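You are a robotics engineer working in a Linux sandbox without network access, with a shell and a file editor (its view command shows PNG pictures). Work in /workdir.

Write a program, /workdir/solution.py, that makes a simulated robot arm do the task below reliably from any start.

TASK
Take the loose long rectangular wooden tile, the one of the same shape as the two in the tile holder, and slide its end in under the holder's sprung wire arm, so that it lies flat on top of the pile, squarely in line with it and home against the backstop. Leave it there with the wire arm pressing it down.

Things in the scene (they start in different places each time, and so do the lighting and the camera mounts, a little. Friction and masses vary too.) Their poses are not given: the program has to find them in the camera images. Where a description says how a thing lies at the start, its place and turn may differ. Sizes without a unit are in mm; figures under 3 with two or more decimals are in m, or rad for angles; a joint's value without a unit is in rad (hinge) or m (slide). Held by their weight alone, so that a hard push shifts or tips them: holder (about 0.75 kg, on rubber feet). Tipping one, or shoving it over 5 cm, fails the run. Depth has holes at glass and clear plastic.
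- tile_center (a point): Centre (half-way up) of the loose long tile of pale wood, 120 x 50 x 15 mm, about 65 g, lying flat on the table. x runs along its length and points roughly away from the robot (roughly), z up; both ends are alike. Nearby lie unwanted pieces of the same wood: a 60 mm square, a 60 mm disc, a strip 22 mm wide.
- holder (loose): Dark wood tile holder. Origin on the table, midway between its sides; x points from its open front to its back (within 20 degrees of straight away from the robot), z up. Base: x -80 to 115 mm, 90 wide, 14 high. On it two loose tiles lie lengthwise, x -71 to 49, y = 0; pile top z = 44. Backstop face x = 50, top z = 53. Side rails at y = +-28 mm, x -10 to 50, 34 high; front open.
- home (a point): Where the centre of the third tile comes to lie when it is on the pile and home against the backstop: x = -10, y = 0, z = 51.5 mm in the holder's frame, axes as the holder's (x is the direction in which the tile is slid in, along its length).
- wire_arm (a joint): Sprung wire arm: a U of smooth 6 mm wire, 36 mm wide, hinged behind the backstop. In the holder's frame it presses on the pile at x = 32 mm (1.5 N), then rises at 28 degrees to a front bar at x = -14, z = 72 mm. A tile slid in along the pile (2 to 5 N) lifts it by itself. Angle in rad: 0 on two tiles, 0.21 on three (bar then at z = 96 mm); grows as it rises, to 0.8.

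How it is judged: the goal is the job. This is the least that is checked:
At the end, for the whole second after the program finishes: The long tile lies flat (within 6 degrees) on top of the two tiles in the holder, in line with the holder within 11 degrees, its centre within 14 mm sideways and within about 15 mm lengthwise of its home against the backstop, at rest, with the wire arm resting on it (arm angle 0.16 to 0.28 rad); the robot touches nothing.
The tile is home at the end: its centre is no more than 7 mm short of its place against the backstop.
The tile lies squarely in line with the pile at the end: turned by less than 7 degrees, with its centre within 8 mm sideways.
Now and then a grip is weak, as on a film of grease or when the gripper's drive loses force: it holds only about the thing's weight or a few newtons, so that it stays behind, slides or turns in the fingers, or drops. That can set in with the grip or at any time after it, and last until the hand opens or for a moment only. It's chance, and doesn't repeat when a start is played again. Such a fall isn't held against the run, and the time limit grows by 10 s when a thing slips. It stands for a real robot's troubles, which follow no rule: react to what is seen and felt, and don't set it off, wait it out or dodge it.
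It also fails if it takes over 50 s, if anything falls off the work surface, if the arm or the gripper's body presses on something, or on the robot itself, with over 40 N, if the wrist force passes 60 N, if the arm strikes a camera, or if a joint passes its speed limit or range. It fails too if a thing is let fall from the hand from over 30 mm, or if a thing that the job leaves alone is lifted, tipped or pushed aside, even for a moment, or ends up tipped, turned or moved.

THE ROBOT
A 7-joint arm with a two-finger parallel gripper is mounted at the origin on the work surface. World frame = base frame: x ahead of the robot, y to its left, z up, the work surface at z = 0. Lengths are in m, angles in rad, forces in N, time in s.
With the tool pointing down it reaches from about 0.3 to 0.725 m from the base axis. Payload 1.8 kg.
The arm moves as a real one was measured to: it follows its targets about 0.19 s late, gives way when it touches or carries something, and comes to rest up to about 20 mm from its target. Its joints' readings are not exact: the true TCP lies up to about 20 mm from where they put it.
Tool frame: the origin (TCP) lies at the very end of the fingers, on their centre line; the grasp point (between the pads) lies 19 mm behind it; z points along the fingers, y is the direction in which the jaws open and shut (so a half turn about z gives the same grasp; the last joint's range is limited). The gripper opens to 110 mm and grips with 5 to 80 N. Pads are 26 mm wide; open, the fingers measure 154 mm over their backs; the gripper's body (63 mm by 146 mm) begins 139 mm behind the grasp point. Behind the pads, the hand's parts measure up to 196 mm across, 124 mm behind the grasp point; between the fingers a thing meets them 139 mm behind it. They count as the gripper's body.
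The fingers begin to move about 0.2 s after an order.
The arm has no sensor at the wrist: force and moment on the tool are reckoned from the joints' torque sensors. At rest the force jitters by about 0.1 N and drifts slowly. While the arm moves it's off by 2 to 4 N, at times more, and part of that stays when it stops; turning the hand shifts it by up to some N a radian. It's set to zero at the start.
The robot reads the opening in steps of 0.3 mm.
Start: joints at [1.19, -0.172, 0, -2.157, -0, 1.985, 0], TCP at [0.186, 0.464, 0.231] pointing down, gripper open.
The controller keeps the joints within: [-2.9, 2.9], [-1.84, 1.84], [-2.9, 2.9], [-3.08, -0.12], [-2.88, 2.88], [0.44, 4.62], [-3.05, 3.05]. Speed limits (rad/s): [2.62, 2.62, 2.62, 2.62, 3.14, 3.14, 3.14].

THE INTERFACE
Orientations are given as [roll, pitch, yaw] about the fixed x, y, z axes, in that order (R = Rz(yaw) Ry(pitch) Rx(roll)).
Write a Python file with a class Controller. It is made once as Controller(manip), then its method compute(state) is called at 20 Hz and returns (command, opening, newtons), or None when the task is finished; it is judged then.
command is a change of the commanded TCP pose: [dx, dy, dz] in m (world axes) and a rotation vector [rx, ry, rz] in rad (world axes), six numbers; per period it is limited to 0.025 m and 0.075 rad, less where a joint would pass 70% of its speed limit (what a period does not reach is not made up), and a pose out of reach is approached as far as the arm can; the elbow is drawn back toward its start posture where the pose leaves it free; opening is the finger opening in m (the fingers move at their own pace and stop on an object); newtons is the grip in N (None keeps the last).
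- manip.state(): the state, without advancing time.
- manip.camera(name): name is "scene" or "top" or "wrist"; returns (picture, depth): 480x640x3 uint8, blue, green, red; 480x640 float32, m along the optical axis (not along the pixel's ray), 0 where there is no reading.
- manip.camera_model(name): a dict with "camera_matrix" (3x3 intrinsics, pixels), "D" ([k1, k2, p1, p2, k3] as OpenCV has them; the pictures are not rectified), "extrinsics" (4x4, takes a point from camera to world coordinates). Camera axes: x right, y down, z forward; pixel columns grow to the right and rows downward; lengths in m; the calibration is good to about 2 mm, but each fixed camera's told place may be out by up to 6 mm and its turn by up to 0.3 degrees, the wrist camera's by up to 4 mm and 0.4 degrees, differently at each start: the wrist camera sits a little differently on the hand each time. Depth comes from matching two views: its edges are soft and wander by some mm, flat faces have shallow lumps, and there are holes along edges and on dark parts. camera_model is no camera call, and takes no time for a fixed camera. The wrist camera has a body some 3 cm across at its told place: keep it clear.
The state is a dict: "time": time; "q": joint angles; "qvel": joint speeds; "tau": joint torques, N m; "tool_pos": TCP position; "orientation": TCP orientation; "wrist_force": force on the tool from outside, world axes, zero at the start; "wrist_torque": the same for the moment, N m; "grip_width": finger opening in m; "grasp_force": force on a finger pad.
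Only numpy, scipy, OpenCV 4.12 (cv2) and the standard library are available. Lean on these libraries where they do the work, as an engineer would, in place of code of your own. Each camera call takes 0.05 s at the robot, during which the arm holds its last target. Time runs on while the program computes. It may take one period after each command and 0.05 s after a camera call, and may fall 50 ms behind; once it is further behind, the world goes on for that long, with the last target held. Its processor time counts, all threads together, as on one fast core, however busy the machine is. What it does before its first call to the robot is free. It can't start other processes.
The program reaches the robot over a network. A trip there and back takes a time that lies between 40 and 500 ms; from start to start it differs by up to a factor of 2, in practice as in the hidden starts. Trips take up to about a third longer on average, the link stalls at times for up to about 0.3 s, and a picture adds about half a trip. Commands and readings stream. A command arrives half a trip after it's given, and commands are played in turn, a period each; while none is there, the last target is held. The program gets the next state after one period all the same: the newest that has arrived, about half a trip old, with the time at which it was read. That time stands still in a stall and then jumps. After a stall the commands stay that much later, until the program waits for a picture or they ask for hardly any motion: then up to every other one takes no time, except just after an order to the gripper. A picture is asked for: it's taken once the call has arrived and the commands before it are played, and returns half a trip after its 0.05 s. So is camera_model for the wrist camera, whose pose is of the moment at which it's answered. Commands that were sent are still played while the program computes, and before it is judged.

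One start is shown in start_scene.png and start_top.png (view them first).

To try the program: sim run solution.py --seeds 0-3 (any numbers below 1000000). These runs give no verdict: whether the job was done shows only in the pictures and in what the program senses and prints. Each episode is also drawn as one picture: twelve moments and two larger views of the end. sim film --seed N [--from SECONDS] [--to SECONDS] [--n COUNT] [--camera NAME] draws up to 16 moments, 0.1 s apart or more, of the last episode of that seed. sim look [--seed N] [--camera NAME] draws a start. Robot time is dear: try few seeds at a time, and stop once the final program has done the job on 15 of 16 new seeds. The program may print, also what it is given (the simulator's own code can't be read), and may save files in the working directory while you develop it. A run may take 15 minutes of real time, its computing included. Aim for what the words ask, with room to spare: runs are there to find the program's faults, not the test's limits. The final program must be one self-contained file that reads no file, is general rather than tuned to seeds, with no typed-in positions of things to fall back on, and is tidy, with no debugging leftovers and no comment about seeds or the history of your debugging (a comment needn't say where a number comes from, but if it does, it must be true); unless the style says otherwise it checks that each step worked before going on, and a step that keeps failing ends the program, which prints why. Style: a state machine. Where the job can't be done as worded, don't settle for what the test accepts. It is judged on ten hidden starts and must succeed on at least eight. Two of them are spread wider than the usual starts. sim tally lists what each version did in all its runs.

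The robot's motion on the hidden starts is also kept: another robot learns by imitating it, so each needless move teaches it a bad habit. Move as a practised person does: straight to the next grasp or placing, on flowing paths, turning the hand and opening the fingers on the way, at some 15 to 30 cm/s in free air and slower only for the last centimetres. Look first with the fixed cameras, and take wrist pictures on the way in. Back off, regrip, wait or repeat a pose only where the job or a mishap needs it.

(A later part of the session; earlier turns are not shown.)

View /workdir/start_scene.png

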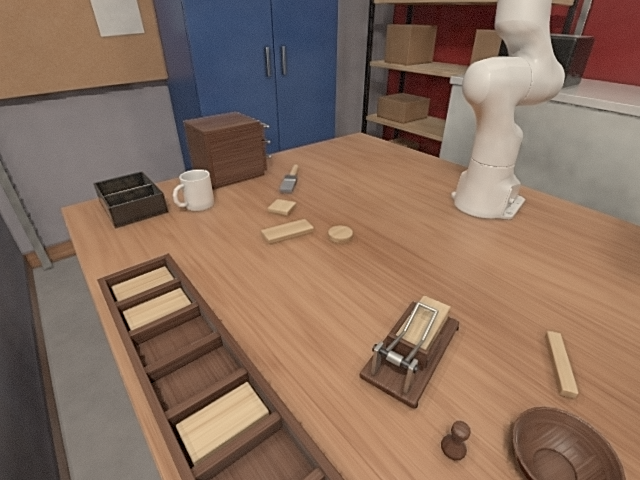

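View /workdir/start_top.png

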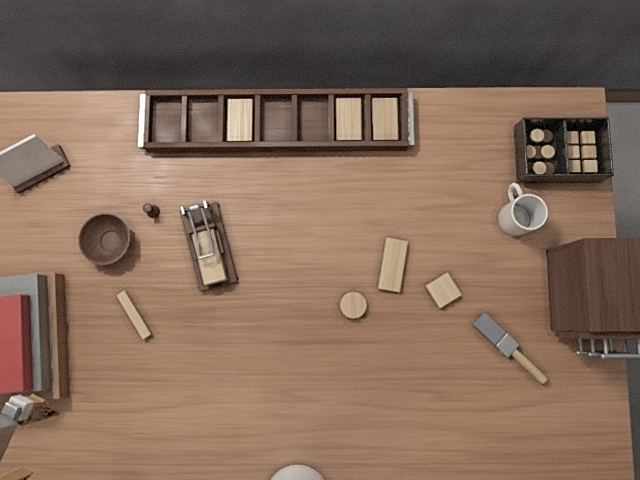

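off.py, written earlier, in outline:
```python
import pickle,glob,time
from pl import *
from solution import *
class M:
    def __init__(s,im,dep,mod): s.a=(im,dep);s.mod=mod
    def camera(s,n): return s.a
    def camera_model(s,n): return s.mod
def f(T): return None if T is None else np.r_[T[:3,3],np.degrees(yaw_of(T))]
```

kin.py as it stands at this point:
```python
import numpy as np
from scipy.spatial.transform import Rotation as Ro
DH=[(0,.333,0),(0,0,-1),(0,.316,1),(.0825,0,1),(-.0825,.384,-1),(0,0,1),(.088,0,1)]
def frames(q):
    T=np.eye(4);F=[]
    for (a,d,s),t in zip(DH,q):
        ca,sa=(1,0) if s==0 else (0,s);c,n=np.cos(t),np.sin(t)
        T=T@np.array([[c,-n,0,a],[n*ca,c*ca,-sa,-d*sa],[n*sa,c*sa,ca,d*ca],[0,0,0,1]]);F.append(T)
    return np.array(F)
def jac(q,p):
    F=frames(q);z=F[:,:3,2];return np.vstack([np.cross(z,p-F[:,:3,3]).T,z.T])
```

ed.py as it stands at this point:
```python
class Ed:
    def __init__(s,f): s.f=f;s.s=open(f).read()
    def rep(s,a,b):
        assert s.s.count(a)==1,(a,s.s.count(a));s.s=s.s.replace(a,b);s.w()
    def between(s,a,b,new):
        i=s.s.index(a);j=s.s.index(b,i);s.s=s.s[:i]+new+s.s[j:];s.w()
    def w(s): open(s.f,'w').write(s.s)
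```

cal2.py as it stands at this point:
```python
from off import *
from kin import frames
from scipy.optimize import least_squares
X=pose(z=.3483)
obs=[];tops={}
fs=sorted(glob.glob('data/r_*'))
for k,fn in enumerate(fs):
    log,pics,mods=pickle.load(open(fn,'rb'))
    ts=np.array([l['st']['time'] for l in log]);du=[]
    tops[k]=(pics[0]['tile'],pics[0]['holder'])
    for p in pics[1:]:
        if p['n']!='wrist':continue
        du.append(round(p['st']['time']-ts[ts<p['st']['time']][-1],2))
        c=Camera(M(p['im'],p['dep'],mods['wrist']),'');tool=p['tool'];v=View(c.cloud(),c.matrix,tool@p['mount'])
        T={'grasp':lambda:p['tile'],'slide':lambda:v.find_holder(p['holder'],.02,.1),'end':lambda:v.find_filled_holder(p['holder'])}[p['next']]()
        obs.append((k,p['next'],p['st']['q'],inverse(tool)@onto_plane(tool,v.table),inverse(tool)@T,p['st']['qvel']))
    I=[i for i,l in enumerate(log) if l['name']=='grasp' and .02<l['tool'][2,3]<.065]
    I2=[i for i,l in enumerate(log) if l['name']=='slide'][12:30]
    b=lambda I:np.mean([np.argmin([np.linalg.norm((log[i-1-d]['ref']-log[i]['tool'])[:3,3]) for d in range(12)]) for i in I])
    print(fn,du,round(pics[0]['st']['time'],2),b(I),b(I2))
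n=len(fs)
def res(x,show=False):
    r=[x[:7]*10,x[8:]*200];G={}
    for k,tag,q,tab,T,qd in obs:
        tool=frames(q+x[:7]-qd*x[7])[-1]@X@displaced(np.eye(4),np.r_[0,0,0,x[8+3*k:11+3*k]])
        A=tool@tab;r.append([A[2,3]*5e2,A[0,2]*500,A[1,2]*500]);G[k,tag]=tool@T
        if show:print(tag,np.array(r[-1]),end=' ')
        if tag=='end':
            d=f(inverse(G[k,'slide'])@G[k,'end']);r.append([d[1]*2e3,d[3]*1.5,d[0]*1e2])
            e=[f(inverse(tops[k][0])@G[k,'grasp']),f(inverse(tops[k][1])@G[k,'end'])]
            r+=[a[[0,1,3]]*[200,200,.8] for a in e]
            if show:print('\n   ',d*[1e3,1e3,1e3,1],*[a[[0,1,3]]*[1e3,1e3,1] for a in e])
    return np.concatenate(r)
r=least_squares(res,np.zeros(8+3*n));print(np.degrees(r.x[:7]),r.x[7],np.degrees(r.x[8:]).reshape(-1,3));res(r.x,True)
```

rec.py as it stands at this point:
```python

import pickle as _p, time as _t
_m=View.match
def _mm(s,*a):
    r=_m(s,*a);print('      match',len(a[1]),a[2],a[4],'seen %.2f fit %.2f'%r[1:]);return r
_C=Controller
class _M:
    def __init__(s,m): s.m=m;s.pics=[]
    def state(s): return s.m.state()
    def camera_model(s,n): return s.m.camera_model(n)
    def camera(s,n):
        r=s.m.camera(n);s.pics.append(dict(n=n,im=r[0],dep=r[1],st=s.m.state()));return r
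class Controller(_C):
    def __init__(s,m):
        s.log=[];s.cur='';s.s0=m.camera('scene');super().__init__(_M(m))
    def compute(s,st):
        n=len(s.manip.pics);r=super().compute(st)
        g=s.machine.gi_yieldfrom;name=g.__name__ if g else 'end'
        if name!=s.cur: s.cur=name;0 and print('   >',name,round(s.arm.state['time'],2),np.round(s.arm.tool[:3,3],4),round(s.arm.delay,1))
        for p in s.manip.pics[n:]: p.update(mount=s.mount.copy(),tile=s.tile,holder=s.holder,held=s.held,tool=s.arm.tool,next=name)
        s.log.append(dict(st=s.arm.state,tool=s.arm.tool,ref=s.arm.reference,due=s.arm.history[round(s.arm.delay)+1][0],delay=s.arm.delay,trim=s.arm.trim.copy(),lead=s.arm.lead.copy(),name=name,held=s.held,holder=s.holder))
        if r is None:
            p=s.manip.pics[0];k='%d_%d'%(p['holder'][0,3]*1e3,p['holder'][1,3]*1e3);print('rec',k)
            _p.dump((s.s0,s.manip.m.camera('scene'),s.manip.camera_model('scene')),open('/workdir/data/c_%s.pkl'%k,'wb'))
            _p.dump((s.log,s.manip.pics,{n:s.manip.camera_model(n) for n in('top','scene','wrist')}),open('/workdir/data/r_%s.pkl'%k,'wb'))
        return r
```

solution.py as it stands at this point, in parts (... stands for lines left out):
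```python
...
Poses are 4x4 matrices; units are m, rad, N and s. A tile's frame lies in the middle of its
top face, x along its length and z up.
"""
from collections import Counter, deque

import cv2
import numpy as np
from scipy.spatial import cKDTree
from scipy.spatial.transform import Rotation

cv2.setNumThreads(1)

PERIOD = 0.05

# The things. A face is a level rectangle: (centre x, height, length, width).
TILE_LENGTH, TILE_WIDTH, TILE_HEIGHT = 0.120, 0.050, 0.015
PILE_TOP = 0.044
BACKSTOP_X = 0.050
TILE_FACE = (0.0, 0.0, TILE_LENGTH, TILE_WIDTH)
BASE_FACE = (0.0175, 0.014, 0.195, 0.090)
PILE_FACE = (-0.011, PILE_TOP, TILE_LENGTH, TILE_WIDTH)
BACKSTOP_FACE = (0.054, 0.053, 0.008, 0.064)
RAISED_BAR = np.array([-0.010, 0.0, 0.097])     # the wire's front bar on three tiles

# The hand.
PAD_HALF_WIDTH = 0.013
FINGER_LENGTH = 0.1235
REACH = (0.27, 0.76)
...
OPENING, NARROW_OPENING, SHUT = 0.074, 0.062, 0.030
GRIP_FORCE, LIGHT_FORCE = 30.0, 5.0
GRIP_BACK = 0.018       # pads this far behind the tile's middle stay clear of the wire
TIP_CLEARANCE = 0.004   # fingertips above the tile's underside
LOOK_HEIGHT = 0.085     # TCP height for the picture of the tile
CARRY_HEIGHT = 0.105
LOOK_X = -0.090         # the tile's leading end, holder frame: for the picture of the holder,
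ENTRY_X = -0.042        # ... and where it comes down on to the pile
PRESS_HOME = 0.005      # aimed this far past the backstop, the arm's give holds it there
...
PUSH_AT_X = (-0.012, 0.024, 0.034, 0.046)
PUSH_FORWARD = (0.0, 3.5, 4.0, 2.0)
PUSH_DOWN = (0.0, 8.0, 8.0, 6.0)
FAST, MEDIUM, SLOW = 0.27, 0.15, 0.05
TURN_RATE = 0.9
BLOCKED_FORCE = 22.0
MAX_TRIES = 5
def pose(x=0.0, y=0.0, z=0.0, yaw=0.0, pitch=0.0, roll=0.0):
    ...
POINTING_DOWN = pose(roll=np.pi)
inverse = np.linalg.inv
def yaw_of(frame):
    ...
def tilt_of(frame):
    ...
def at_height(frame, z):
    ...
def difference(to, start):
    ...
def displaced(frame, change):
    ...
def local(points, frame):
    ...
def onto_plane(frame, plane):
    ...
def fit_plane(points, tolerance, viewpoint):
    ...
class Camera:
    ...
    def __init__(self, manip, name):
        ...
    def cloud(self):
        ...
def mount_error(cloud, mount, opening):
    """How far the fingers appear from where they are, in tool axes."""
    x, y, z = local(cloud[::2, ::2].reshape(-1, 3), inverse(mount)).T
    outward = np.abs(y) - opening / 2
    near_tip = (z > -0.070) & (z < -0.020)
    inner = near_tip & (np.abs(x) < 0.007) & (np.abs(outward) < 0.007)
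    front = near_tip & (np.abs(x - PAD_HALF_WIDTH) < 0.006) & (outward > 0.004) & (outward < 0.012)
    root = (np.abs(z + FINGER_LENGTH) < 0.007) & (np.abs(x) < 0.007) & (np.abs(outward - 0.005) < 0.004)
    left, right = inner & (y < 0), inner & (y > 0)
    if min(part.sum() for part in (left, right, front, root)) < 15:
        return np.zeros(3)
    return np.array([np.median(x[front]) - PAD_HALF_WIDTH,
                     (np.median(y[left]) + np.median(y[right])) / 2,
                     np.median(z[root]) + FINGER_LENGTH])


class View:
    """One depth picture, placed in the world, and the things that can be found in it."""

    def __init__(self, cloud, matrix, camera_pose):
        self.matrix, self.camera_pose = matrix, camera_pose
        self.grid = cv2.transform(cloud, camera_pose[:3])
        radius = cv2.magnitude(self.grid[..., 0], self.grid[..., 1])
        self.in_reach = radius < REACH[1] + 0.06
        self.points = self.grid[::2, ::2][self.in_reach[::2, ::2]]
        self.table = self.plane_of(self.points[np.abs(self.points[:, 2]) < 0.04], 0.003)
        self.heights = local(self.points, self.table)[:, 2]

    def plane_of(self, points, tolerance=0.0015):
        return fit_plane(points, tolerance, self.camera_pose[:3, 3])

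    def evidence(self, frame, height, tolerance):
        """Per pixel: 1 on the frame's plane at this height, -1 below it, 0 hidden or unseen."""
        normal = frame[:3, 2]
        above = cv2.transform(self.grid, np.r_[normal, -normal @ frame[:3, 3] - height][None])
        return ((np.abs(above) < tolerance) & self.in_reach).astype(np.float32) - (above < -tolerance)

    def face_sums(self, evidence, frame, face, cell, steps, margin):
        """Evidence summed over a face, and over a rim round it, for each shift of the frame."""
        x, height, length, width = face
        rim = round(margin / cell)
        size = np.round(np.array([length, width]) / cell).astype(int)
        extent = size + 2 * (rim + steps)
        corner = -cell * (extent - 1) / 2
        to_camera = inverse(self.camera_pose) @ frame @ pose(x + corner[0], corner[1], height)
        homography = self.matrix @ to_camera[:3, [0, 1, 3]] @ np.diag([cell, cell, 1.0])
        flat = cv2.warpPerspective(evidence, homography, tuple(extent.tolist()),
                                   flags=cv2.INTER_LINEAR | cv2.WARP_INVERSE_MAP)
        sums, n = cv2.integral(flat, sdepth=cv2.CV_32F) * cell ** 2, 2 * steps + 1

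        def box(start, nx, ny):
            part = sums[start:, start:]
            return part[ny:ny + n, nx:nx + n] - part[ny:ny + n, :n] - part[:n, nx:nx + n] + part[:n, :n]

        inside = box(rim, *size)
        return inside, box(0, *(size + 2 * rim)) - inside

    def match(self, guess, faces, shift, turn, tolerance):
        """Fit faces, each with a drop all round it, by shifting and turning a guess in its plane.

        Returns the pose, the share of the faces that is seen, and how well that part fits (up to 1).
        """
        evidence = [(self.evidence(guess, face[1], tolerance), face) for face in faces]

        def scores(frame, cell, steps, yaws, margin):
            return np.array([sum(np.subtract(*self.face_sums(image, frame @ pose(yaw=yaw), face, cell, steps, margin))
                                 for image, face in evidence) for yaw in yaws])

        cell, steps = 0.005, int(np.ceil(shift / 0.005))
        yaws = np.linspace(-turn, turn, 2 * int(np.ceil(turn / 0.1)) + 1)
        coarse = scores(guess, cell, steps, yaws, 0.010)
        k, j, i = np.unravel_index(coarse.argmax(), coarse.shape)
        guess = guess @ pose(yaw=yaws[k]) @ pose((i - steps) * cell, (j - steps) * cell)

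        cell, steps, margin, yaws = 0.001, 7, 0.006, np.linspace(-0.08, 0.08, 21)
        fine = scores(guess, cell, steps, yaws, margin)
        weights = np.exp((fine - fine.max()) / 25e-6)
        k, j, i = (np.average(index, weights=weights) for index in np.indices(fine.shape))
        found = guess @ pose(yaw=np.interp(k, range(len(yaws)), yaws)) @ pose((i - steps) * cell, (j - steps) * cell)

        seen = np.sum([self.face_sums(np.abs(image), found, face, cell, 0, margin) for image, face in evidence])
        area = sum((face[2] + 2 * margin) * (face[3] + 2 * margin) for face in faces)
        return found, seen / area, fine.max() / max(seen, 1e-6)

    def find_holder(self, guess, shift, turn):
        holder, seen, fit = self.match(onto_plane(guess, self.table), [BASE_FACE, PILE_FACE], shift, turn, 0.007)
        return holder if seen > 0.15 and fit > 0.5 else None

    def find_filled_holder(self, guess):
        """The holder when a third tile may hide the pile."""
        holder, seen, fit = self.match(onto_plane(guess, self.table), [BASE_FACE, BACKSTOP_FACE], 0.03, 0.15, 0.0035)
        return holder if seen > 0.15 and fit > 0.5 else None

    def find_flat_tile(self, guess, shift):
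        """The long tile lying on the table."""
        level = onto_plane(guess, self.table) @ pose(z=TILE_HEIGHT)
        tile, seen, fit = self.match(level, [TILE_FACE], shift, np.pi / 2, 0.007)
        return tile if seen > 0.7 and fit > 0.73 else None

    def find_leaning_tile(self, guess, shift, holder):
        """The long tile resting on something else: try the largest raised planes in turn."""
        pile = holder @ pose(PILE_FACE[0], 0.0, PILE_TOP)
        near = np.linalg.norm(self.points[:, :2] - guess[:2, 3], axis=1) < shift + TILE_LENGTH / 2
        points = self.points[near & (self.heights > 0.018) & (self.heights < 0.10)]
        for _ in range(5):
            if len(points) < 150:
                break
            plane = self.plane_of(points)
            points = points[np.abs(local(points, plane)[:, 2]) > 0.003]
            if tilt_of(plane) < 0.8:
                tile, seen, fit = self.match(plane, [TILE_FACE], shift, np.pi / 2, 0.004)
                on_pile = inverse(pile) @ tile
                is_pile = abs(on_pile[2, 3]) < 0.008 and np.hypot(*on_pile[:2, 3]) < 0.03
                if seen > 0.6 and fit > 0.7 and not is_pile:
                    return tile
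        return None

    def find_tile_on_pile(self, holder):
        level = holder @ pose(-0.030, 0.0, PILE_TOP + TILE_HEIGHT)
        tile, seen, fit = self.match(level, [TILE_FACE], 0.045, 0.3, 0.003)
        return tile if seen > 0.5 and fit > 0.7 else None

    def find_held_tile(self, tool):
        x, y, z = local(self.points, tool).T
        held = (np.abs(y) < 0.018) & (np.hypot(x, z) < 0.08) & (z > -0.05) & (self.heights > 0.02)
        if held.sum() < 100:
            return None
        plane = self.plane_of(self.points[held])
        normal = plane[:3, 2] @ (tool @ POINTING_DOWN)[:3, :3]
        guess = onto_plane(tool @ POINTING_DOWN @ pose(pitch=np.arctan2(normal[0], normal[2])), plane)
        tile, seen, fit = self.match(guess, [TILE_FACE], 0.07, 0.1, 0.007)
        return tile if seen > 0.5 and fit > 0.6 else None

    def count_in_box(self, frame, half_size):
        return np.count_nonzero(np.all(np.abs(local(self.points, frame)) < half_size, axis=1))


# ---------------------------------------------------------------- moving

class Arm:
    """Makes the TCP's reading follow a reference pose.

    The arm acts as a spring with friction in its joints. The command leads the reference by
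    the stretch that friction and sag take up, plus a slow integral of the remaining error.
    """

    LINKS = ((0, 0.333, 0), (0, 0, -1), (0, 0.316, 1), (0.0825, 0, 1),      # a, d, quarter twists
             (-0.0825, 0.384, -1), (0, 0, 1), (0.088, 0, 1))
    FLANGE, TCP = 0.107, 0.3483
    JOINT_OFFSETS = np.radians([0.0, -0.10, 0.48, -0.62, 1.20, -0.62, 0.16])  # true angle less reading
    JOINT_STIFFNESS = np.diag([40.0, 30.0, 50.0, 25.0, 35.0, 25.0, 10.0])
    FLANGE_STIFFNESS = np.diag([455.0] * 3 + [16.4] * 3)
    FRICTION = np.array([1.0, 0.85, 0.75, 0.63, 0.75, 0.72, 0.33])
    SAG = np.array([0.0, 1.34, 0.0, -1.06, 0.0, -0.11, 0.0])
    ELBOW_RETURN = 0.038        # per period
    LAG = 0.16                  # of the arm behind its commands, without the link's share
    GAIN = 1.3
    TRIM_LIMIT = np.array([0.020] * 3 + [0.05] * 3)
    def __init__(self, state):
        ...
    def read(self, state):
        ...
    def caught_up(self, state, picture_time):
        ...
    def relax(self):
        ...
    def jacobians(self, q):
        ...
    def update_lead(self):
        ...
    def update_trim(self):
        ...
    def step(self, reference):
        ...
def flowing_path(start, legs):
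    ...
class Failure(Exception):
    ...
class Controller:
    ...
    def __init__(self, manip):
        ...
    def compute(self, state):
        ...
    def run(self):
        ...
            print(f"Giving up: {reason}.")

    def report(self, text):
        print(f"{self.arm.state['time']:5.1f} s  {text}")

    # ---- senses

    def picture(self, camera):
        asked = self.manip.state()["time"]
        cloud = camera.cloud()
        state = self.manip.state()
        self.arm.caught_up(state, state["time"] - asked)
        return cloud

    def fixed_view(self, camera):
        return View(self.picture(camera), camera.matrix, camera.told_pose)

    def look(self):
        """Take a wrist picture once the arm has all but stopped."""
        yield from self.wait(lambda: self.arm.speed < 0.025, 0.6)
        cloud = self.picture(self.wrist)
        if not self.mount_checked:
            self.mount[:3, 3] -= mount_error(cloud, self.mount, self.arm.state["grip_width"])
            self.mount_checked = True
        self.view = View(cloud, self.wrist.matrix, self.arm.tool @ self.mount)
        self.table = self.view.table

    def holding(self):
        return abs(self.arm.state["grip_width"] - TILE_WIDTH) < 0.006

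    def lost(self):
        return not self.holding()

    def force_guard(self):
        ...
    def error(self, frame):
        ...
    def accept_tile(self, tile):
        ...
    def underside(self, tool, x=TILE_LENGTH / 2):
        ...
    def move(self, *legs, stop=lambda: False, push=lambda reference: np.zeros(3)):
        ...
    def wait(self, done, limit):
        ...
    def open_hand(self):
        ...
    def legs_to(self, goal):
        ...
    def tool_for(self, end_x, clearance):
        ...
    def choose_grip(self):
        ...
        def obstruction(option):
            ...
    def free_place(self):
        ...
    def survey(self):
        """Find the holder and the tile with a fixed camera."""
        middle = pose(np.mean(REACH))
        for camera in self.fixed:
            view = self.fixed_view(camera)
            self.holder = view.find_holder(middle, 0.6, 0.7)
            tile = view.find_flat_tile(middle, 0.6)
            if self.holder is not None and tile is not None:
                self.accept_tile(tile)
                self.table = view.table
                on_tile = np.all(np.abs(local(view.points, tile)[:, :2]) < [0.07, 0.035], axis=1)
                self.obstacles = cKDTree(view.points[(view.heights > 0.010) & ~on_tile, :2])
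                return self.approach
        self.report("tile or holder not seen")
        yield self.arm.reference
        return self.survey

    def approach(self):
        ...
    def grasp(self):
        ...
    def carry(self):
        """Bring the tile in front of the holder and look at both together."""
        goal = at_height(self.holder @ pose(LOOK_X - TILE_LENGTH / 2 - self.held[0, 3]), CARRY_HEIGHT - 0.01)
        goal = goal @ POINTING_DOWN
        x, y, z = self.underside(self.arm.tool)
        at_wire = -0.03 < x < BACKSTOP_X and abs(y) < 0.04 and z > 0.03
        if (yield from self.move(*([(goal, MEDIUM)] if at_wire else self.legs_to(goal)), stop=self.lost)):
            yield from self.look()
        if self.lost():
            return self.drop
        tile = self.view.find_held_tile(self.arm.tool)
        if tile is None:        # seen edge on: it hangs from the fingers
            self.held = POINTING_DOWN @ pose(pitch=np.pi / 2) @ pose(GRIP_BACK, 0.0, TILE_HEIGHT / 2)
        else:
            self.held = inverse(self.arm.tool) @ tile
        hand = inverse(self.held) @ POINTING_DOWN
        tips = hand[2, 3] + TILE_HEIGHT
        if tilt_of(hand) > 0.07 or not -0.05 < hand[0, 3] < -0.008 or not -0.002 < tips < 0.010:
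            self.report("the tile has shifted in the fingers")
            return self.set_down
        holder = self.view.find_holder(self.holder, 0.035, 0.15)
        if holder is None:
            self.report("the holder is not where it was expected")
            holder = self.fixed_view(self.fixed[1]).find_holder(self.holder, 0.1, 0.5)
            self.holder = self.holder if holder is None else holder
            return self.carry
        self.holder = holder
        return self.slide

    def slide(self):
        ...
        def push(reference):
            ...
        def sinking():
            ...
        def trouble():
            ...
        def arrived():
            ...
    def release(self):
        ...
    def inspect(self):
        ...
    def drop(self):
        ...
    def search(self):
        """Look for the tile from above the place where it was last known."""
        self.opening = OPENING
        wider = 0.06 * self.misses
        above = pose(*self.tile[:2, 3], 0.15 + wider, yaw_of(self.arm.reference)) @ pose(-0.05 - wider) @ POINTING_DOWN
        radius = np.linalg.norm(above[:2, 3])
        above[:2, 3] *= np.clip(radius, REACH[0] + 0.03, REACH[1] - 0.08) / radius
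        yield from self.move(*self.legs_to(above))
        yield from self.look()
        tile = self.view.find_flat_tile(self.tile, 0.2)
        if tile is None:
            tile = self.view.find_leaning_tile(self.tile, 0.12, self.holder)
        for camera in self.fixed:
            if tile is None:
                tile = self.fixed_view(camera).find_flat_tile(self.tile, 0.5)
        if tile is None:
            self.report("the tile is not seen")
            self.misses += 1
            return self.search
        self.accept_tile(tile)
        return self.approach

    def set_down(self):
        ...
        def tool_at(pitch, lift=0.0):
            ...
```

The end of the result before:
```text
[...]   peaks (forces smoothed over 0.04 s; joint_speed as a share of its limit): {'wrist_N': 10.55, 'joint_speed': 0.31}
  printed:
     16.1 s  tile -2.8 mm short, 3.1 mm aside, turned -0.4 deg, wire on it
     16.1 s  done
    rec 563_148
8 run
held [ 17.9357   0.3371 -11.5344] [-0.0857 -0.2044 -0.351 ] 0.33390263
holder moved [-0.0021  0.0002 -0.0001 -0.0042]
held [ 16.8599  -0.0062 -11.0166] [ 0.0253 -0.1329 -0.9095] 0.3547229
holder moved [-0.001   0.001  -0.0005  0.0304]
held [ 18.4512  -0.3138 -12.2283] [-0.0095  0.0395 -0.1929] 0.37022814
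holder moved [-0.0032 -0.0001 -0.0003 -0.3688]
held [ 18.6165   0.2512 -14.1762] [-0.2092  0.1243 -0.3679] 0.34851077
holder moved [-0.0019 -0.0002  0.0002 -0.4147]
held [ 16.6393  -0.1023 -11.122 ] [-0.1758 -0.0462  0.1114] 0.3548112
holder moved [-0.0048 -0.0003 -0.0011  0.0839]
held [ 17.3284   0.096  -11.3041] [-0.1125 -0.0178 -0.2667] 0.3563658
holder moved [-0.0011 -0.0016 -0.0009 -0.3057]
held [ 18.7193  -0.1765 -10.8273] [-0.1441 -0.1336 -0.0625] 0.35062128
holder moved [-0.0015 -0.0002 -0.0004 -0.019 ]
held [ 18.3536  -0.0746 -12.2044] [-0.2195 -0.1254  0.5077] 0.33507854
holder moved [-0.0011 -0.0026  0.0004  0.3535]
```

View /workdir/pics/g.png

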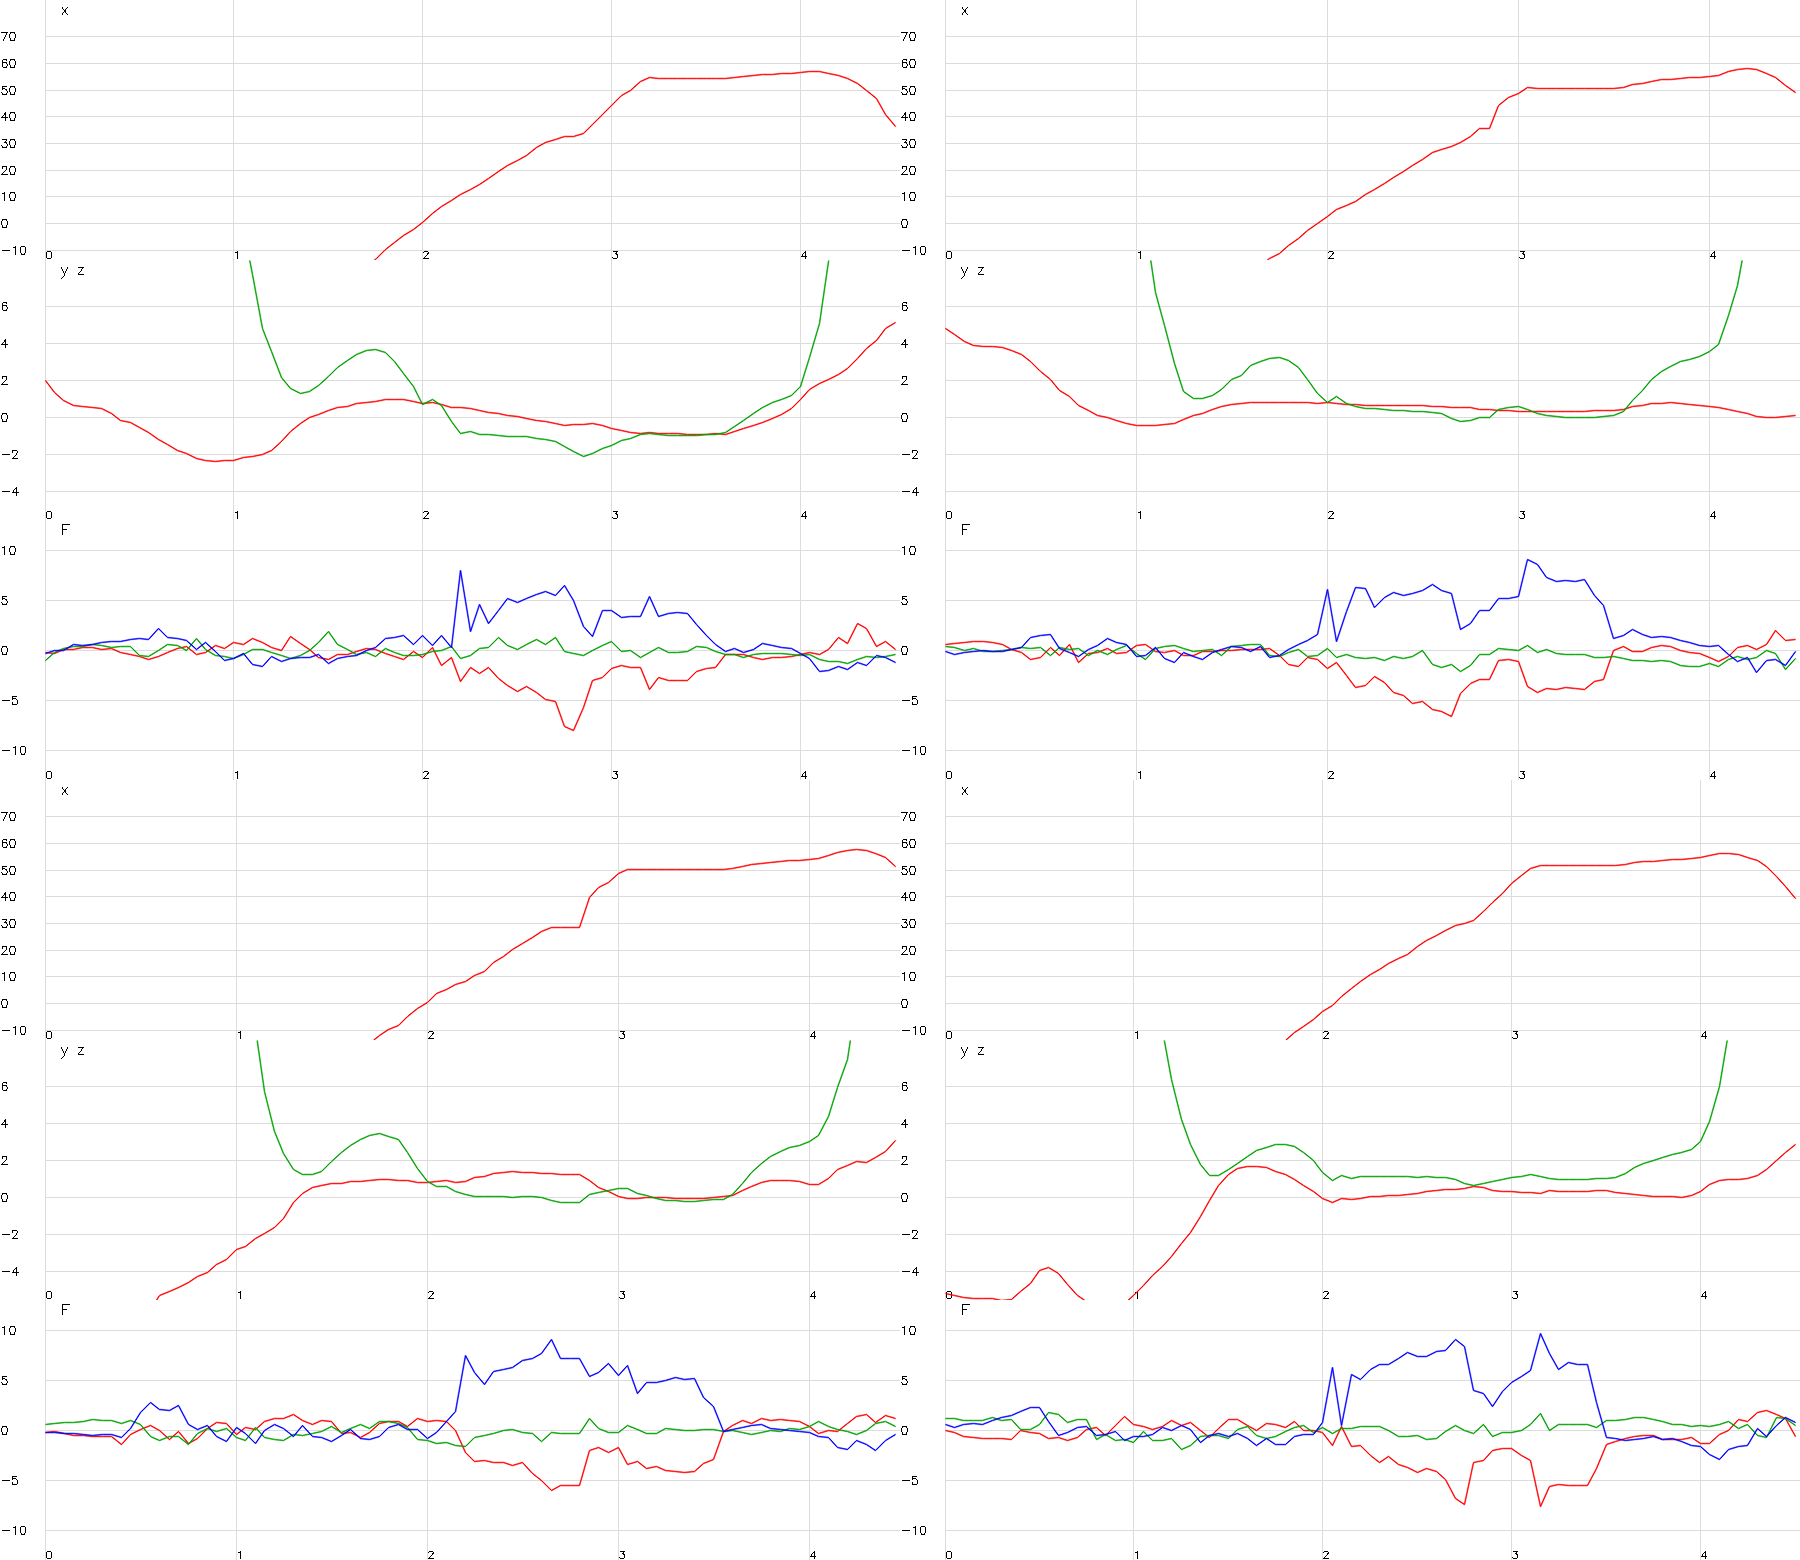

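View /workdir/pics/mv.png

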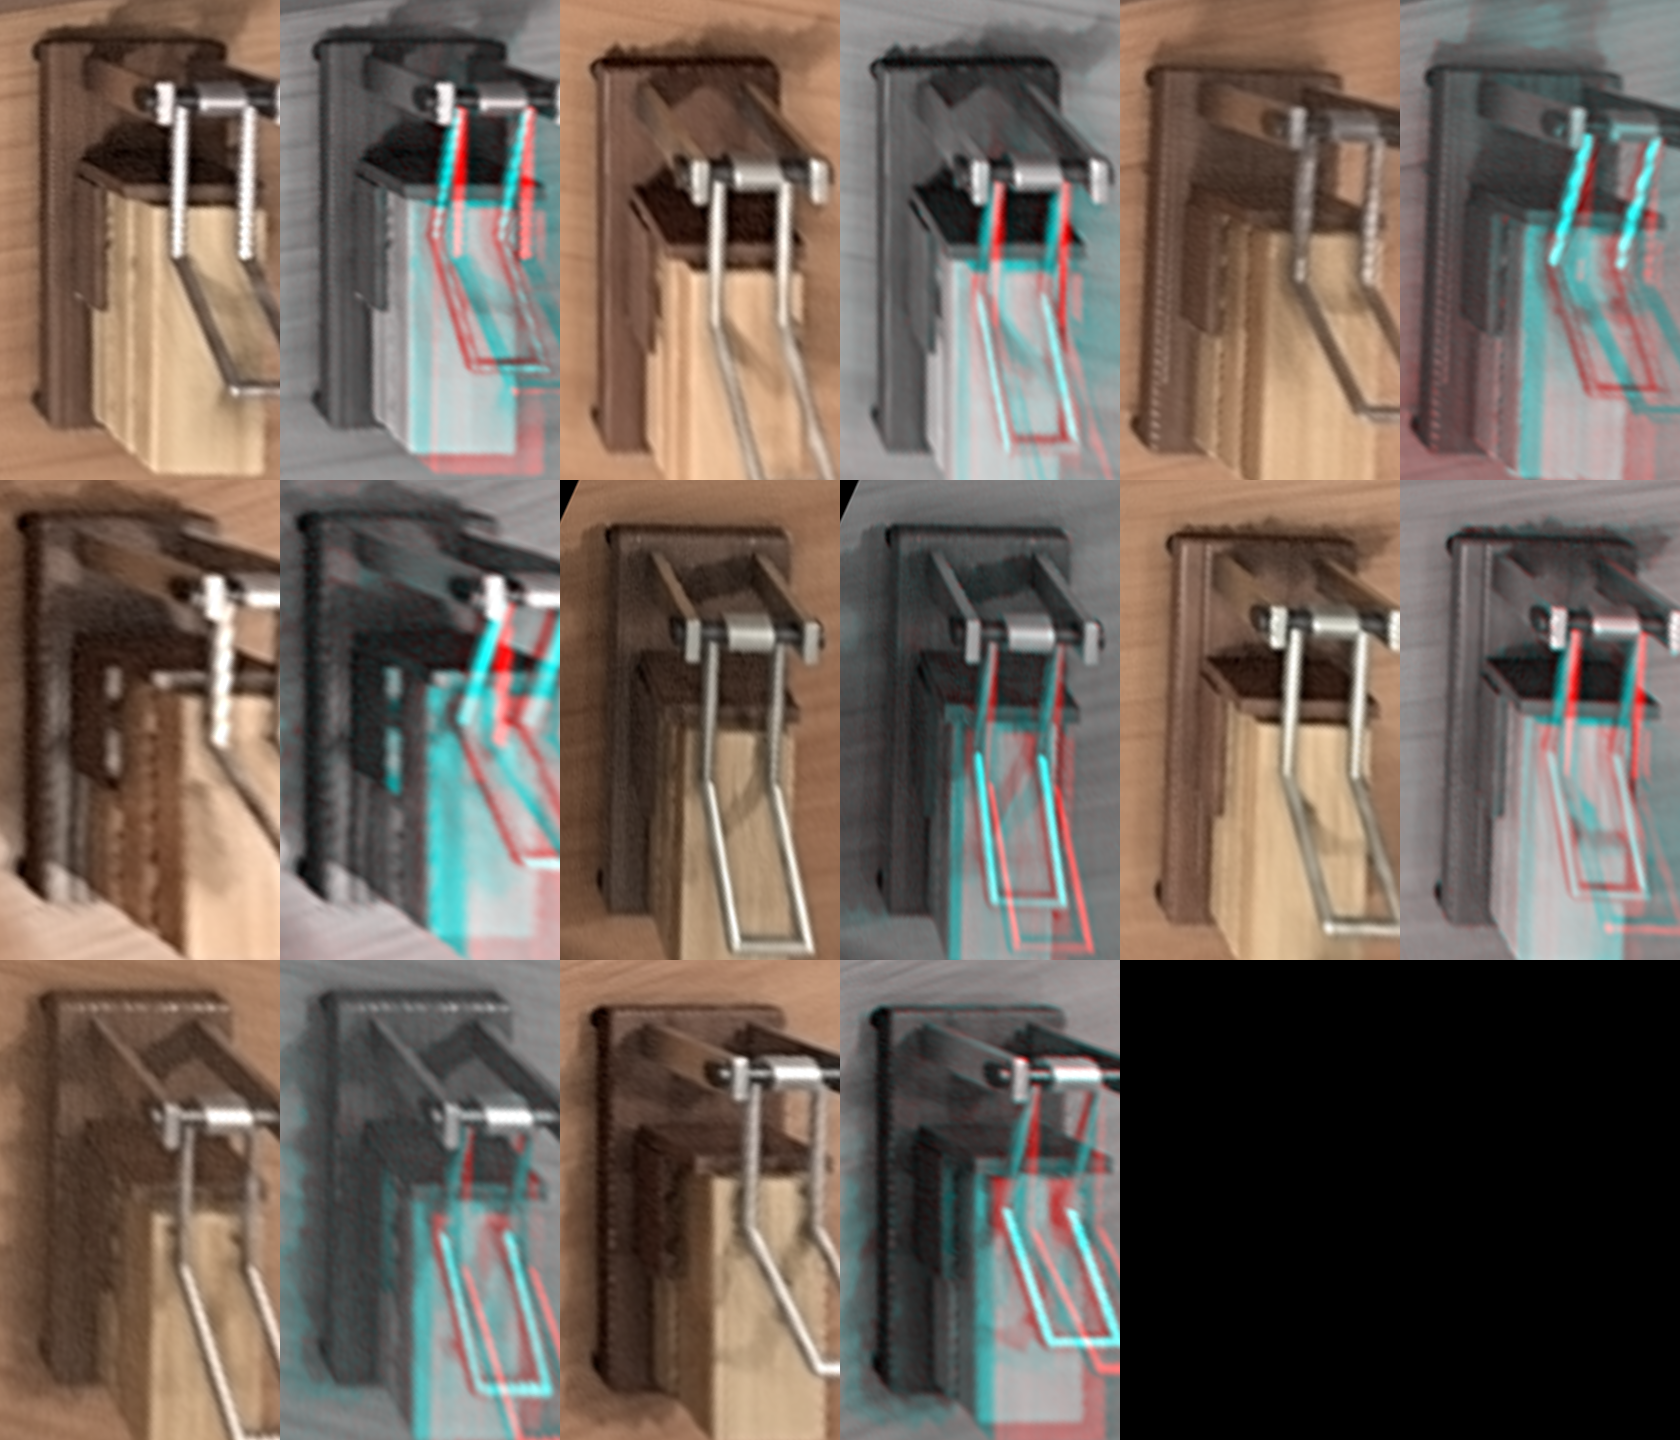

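```bash
cd /workdir; sed -i 's/BACKSTOP_FACE = (0.054, 0.053, 0.008, 0.064)/BACKSTOP_FACE = (0.053, 0.053, 0.006, 0.064)/' solution.py; cat > cal3.py <<'E'
from off import *
from kin import frames
from scipy.interpolate import CubicHermiteSpline as CH
X=pose(z=.3483);O=[]
for fn in sorted(glob.glob('data/r_*')):
    log,pics,mods=pickle.load(open(fn,'rb'));ts=np.array([l['st']['time'] for l in log]);o=[]
    for p in pics[2:4]:
        a=log[np.where(ts<p['st']['time'])[0][-1]]['st'];b=p['st']
        c=Camera(M(p['im'],p['dep'],mods['wrist']),'');tool=p['tool'];v=View(c.cloud(),c.matrix,tool@p['mount'])
        T=v.find_holder(p['holder'],.02,.1) if p['next']=='slide' else v.find_filled_holder(p['holder'])
        o.append((CH([a['time']-b['time'],0],[a['q'],b['q']],[a['qvel'],b['qvel']]),inverse(tool)@T))
        print(p['next'],round(b['time']-a['time'],2),(b['tool_pos']-a['tool_pos'])*1e3,end=' ')
    print(f(inverse(T)@v.find_tile_on_pile(T)));O.append(o)
for d in (0,.05,.1,.15,.2,.25):
    R=[]
    for o in O:
        A,B=[frames(s(-d)+Arm.JOINT_OFFSETS)[-1]@X@T for s,T in o];R.append(f(inverse(A)@B)*[1e3,1e3,1e3,1])
    print(d,np.mean(R,0),np.std(R,0))
    if d in(0,.15):print(np.array(R).T[:3])
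E
python3 cal3.py
```

```text
slide 0.29 [-3.541  -0.1954 -0.3167] end 0.33 [-4.9915 -1.2186 -2.8939] [-0.0091 -0.0004  0.059   0.7203]
slide 0.25 [ 4.1148 -0.8717 -1.2252] end 0.29 [-4.4652 -3.557  -3.2304] [-0.0097 -0.0011  0.059  -0.4508]
slide 0.53 [ 2.9556  1.7608 -2.1144] end 0.42 [-5.532  -2.1574 -3.6905] [-0.0084  0.0031  0.059  -0.3938]
slide 0.34 [-2.1343  0.4202  0.8823] end 0.33 [-4.3833  0.0303 -3.7456] [-0.0094  0.0005  0.059  -0.4313]
slide 0.32 [-1.2919 -1.2165  0.0078] end 0.38 [-3.6226 -1.1684 -3.2712] [-0.0092 -0.0009  0.059  -0.3494]
slide 0.48 [ 3.7668 -3.0194 -0.7563] end 0.51 [-5.3076 -5.0074 -5.3825] [-0.0095  0.0004  0.059   0.1481]
slide 0.43 [ 0.9411 -4.0712 -0.2039] end 0.41 [-4.4958 -1.8516 -4.3727] [-0.0086  0.0002  0.059   1.197 ]
slide 0.28 [ 0.7963 -2.3268  0.0058] end 0.3 [-2.5754 -1.037  -2.5578] [-0.009  -0.0012  0.059   0.0886]
0 [-0.9244 -0.4732 -0.3389 -0.1052] [1.1451 1.0572 0.4606 0.2025]
[[-0.625  -3.3385  0.2592 -0.6536 -0.1004  0.0948 -2.099  -0.9328]
 [-0.2219 -0.3575 -2.6064 -0.199   1.0186 -1.6176 -0.0583  0.2562]
 [ 0.1566 -1.057   0.3755 -0.4262 -0.5142 -0.9013 -0.2601 -0.0843]]
0.05 [-0.3312 -0.6637 -0.0322 -0.1401] [0.8158 0.6094 0.35   0.2035]
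0.1 [ 0.5042 -1.0947  0.4428 -0.1915] [0.6081 0.4335 0.3495 0.2079]
0.15 [ 1.4473 -1.5816  1.0253 -0.2629] [0.6755 0.7212 0.466  0.222 ]
[[ 1.5311  1.8276  2.7982  1.0943  0.9176  1.8625  0.4668  1.0803]
 [-1.4797 -0.0523 -1.6731 -1.1188 -1.7752 -1.7207 -2.153  -2.6798]
 [ 1.846   1.1608  1.4276  1.0896  0.1731  0.9343  0.9066  0.6642]]
0.2 [ 2.3636 -1.9392  1.6546 -0.3575] [0.9319 1.2034 0.6163 0.2545]
0.25 [ 3.1195 -1.9806  2.2699 -0.4786] [1.2921 1.8282 0.8351 0.3147]
```

```bash
cd /workdir; python3 - <<'E'
from ed import Ed
e=Ed('cal2.py')
e.rep("obs.append((k,p['next'],p['st']['q'],","a=log[np.where(ts<p['st']['time'])[0][-1]]['st'];b=p['st'];q=CH([a['time']-b['time'],0],[a['q'],b['q']],[a['qvel'],b['qvel']])(-.085)\n        obs.append((k,p['next'],q,")
e.rep("X=pose","from scipy.interpolate import CubicHermiteSpline as CH\nX=pose")
e.rep("-qd*x[7]","");e.rep("r=[x[:7]*10,","r=[x[:8]*20,");e.rep("d[0]*1e2","d[0]*5e2")
e.rep("    print(fn,du","    0 and print(fn,du")
E
python3 cal2.py
```

```text
[ 0.0663 -0.0526  0.4044 -0.6256  1.3176 -0.6548  0.5765] 9.077127992067379e-22 [[ 0.2877  0.1182  0.0187]
 [-0.2222  0.0675 -0.2885]
 [-0.1846  0.3413  0.3567]
 [-0.1804 -0.0294 -0.1964]
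 [ 0.051  -0.2017 -0.0497]
 [ 0.1414 -0.1885  0.0594]
 [-0.1992  0.0196  0.0234]
 [ 0.0125  0.0008  0.0823]]
grasp [-0.0428  0.054  -0.1132] slide [-0.3583  0.5445  0.2918] end [-0.0836 -0.0998  0.1996] 
    [ 0.4703  0.2216  0.7266 -0.4295] [ 8.444  -2.9765  2.7946] [ 6.5773  4.6163 -0.2647]
grasp [-0.1417  0.2018 -0.1367] slide [-0.2173 -0.1264  0.0416] end [-0.0832 -0.0756 -0.1715] 
    [-0.5298 -0.0746  0.2294 -0.0665] [-7.5697 -0.0751 -5.0938] [-5.1894 -2.0376 -1.0137]
grasp [0.4911 0.3767 0.2523] slide [ 0.0749 -0.3987 -0.2111] end [ 0.2743  0.3156 -0.2066] 
    [ 1.4005 -0.1613  0.236   0.2117] [ 0.9979 -4.3223  5.1253] [ 1.2264 -2.3433  0.0772]
grasp [-0.2803 -0.125  -0.2704] slide [-0.4523  0.0387 -0.0696] end [-0.3644  0.1417  0.0104] 
    [ 0.0876 -0.1134  0.1644  0.063 ] [ 3.5491 -4.1551 -4.1367] [ 2.3148 -5.4713 -0.3866]
grasp [ 0.0452 -0.2952 -0.0925] slide [-0.3644 -0.0057  0.0913] end [-0.2743 -0.0546  0.0089] 
    [ 0.3283  0.2283  0.1911 -0.2262] [-2.5803 -0.3178  1.0921] [-6.0278  0.036   0.3362]
grasp [-0.4367 -0.2373 -0.2346] slide [-0.3462  0.147   0.4502] end [-0.1788 -0.1127 -0.1245] 
    [ 0.7712 -0.2671  0.3738 -0.2657] [ 2.6213 -1.9515  0.189 ] [-1.6572 -2.2981 -1.6542]
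grasp [0.5918 0.0103 0.0282] slide [ 0.2324 -0.0132 -0.0691] end [ 0.4534 -0.1302 -0.2219] 
    [-0.9245 -0.1607  0.4528 -0.3568] [ 7.3854 -1.763   0.5864] [-10.4764   3.4537  -1.9686]
grasp [0.0808 0.103  0.1338] slide [ 0.0855 -0.0082  0.0046] end [ 0.2695 -0.1124 -0.0754] 
    [ 0.114  -0.1909  0.3795 -0.2717] [ 5.5108  2.4776 -0.0072] [ 1.3612 -0.2836 -0.5215]
```

```bash
cd /workdir; python3 - <<'E'
from ed import Ed
e=Ed('solution.py');rep=e.rep
rep("[0.0, -0.10, 0.48, -0.62, 1.20, -0.62, 0.16]","[0.07, -0.05, 0.40, -0.63, 1.32, -0.65, 0.58]")
rep("from scipy.spatial import","from scipy.interpolate import CubicHermiteSpline\nfrom scipy.spatial import")
rep("PERIOD = 0.05\n","PERIOD = 0.05\nPICTURE_AGE = 0.085     # a picture is this much older than the state that comes with it\n")
e.between("    def picture(self","        self.table = self.view.table",'''    def picture(self, camera):
        """A point cloud, and the tool's pose at the moment it was taken."""
        before = self.manip.state()
        cloud = camera.cloud()
        after = self.manip.state()
        duration = max(after["time"] - before["time"], PICTURE_AGE)
        self.arm.caught_up(after, duration)
        joints = CubicHermiteSpline([-duration, 0.0], [before["q"], after["q"]], [before["qvel"], after["qvel"]])
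        return cloud, displaced(self.arm.tool, self.arm.jacobian @ (joints(-PICTURE_AGE) - after["q"]))

    def fixed_view(self, camera):
        return View(self.picture(camera)[0], camera.matrix, camera.told_pose)

    def look(self):
        """Take a wrist picture once the arm has all but stopped."""
        yield from self.wait(lambda: self.arm.speed < 0.03, 0.6)
        cloud, tool = self.picture(self.wrist)
        if not self.mount_checked:
            self.mount[:3, 3] -= mount_error(cloud, self.mount, self.arm.state["grip_width"])
            self.mount_checked = True
        self.view = View(cloud, self.wrist.matrix, tool @ self.mount)
''')
rep("""        tile = self.view.find_held_tile(self.arm.tool)
""","""        tool = self.view.camera_pose @ inverse(self.mount)
        tile = self.view.find_held_tile(tool)
""")
rep("self.held = inverse(self.arm.tool) @ tile","self.held = inverse(tool) @ tile")
rep("def find_flat_tile(self, guess, shift):","def find_flat_tile(self, guess, shift, least_fit=0.78):")
rep("seen > 0.7 and fit > 0.73","seen > 0.7 and fit > least_fit")
rep("find_flat_tile(middle, 0.6)","find_flat_tile(middle, 0.6, least_fit=0.68)")
rep("find_flat_tile(self.tile, 0.5)","find_flat_tile(self.tile, 0.5, least_fit=0.74)")
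e=Ed('rec.py')
e.rep("0 and print('   >'","print('   >'");e.rep("tool=s.arm.tool,next=name","tool=s.view.camera_pose@inverse(s.mount) if s.view else None,next=name")
e.rep("k='%d_%d'%(","k=TAG+'%d_%d'%(");e.rep("_C=Controller","TAG=''\n_C=Controller")
E
cat > fault.py <<'E'
_D=Controller
class Controller(_D):
    n=0;act=0;fired=False
    def compute(s,st):
        r=super().compute(st)
        if r is None: return r
        if s.cur=='carry': s.n+=1
        x=s.underside(s.arm.reference)[0] if s.cur=='slide' else -1
        cond,w,T={'A':(s.n==22,.06,4),'B':(s.n==1,.052,14),'C':(s.n==20,.0494,60),'D':(x>.005,.052,60),'E':(x>-.04,.06,5),'F':(s.n==40,.06,4),'G':(x>.036,.052,60),'H':(s.n==20,.0498,2)}[TAG]
        if cond and not s.fired: s.fired=True;s.act=T;print('FAULT')
        if s.opening>.05: s.act=0
        if s.act>0: s.act-=1;return r[0],w,r[2]
        return r
E
cat > fr.sh <<'E'
#!/bin/bash
for a in "$@"; do t=${a%:*}; (cat solution.py rec.py; echo "TAG='$t'"; cat fault.py) > dev$t.py; sim run dev$t.py --seeds ${a#*:} | grep -v '^[0-9] run'; done
E
chmod +x fr.sh; ./fr.sh A:20 C:21 D:22 E:23
```

```text
seed 20: ran (24.27 s, 0.07 s of it while the program computed)
  peaks (forces smoothed over 0.04 s; joint_speed as a share of its limit): {'wrist_N': 12.94, 'joint_speed': 0.35}
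  printed:
       > approach 0.71 [0.1726 0.4593 0.224 ] 7
       > grasp 5.47 [ 0.3677 -0.3707  0.0847] 7
       > carry 7.22 [ 0.3705 -0.3671  0.0004] 7
    FAULT
      9.0 s  the tile has slipped out of the fingers
       > drop 8.98 [ 0.3779 -0.1655  0.1021] 7
       > search 9.48 [ 0.373  -0.0996  0.1038] 7
       > approach 10.96 [ 0.3468 -0.1918  0.1509] 7
       > grasp 12.38 [ 0.3743 -0.2063  0.092 ] 7
       > carry 14.22 [ 0.3737 -0.2023  0.0103] 7
       > slide 16.87 [0.3779 0.1133 0.0951] 7
       > release 20.28 [0.5245 0.1235 0.0473] 7
       > inspect 21.68 [0.5162 0.1261 0.0943] 7
     22.4 s  tile -0.2 mm short, -1.0 mm aside, turned -0.2 deg, wire on it
     22.4 s  done
       > end 22.41 [0.4821 0.1219 0.1228] 7
    rec A547_118
seed 20 drawn, picture: /workdir/pics/film_38_20.png
seed 21: ran (21.85 s, 0.13 s of it while the program computed)
  peaks (forces smoothed over 0.04 s; joint_speed as a share of its limit): {'wrist_N': 39.32, 'joint_speed': 0.62}
  printed:
       > approach 0.42 [0.1726 0.4594 0.224 ] 6
      5.2 s  the tile is not where it was expected
       > search 5.25 [ 0.3184 -0.519   0.0928] 6
       > approach 6.74 [ 0.2902 -0.554   0.1467] 6
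       > grasp 9.78 [ 0.6627 -0.1878  0.0867] 6
       > carry 11.93 [ 0.6604 -0.2     0.0058] 6
    FAULT
       > slide 15.29 [0.3704 0.2583 0.0972] 6
       > release 18.38 [0.5004 0.2081 0.0493] 6
       > inspect 19.69 [0.4777 0.223  0.1113] 6
     20.2 s  tile -0.3 mm short, 1.7 mm aside, turned -0.2 deg, wire on it
     20.2 s  done
       > end 20.22 [0.4561 0.2234 0.1267] 6
    rec C536_202
seed 21 drawn, picture: /workdir/pics/film_39_21.png
seed 22: ran (20.01 s, 0.07 s of it while the program computed)
  peaks (forces smoothed over 0.04 s; joint_speed as a share of its limit): {'wrist_N': 9.03, 'joint_speed': 0.32}
  printed:
       > approach 0.39 [0.1726 0.4593 0.224 ] 5
       > grasp 4.41 [ 0.5357 -0.2066  0.0829] 5
       > carry 6.46 [ 0.5424 -0.2028  0.0012] 5
       > slide 9.1 [0.4263 0.0019 0.0959] 5
    FAULT
     11.7 s  the fingers have slid down the tile
       > release 11.65 [0.5545 0.0177 0.0378] 5
       > inspect 12.9 [0.5442 0.0151 0.1131] 5
     13.3 s  tile 45.1 mm short, 2.1 mm aside, turned -1.5 deg, wire not on it
       > grasp 13.33 [0.5286 0.0139 0.1303] 5
       > slide 14.93 [0.5304 0.0161 0.0472] 5
       > release 16.38 [0.5761 0.0201 0.0473] 5
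       > inspect 17.73 [0.5597 0.0153 0.1077] 5
     18.4 s  tile -1.0 mm short, 1.5 mm aside, turned 0.1 deg, wire on it
     18.4 s  done
       > end 18.4 [0.5299 0.013  0.1253] 5
    rec D599_16
seed 22 drawn, picture: /workdir/pics/film_40_22.png
seed 23: ran (25.8 s, 0.15 s of it while the program computed)
  peaks (forces smoothed over 0.04 s; joint_speed as a share of its limit): {'wrist_N': 10.35, 'joint_speed': 0.61}
  printed:
       > approach 0.89 [0.1727 0.4594 0.224 ] 6
       > grasp 4.5 [ 0.5081 -0.072   0.0833] 6
       > carry 6.19 [ 0.5056 -0.0826  0.0037] 6
       > slide 8.77 [0.4411 0.1346 0.0949] 6
    FAULT
     10.3 s  the way in is blocked
       > carry 11.16 [0.4787 0.1186 0.0592] 6
     11.4 s  the tile has slipped out of the fingers
       > drop 11.37 [0.4548 0.1255 0.0696] 6
       > search 11.86 [0.4447 0.1236 0.0736] 6
       > approach 13.42 [0.476  0.1137 0.1507] 6
       > grasp 14.62 [0.4766 0.113  0.1058] 6
       > carry 17.05 [0.4811 0.1141 0.0223] 6
       > slide 18.88 [0.445  0.1201 0.0911] 6
       > release 22.08 [0.5842 0.0836 0.0489] 6
       > inspect 23.43 [0.5693 0.0939 0.1024] 6
     24.1 s  tile -1.4 mm short, -1.0 mm aside, turned -0.4 deg, wire on it
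     24.1 s  done
       > end 24.06 [0.539  0.0975 0.1241] 6
    rec E606_87
seed 23 drawn, picture: /workdir/pics/film_41_23.png
```

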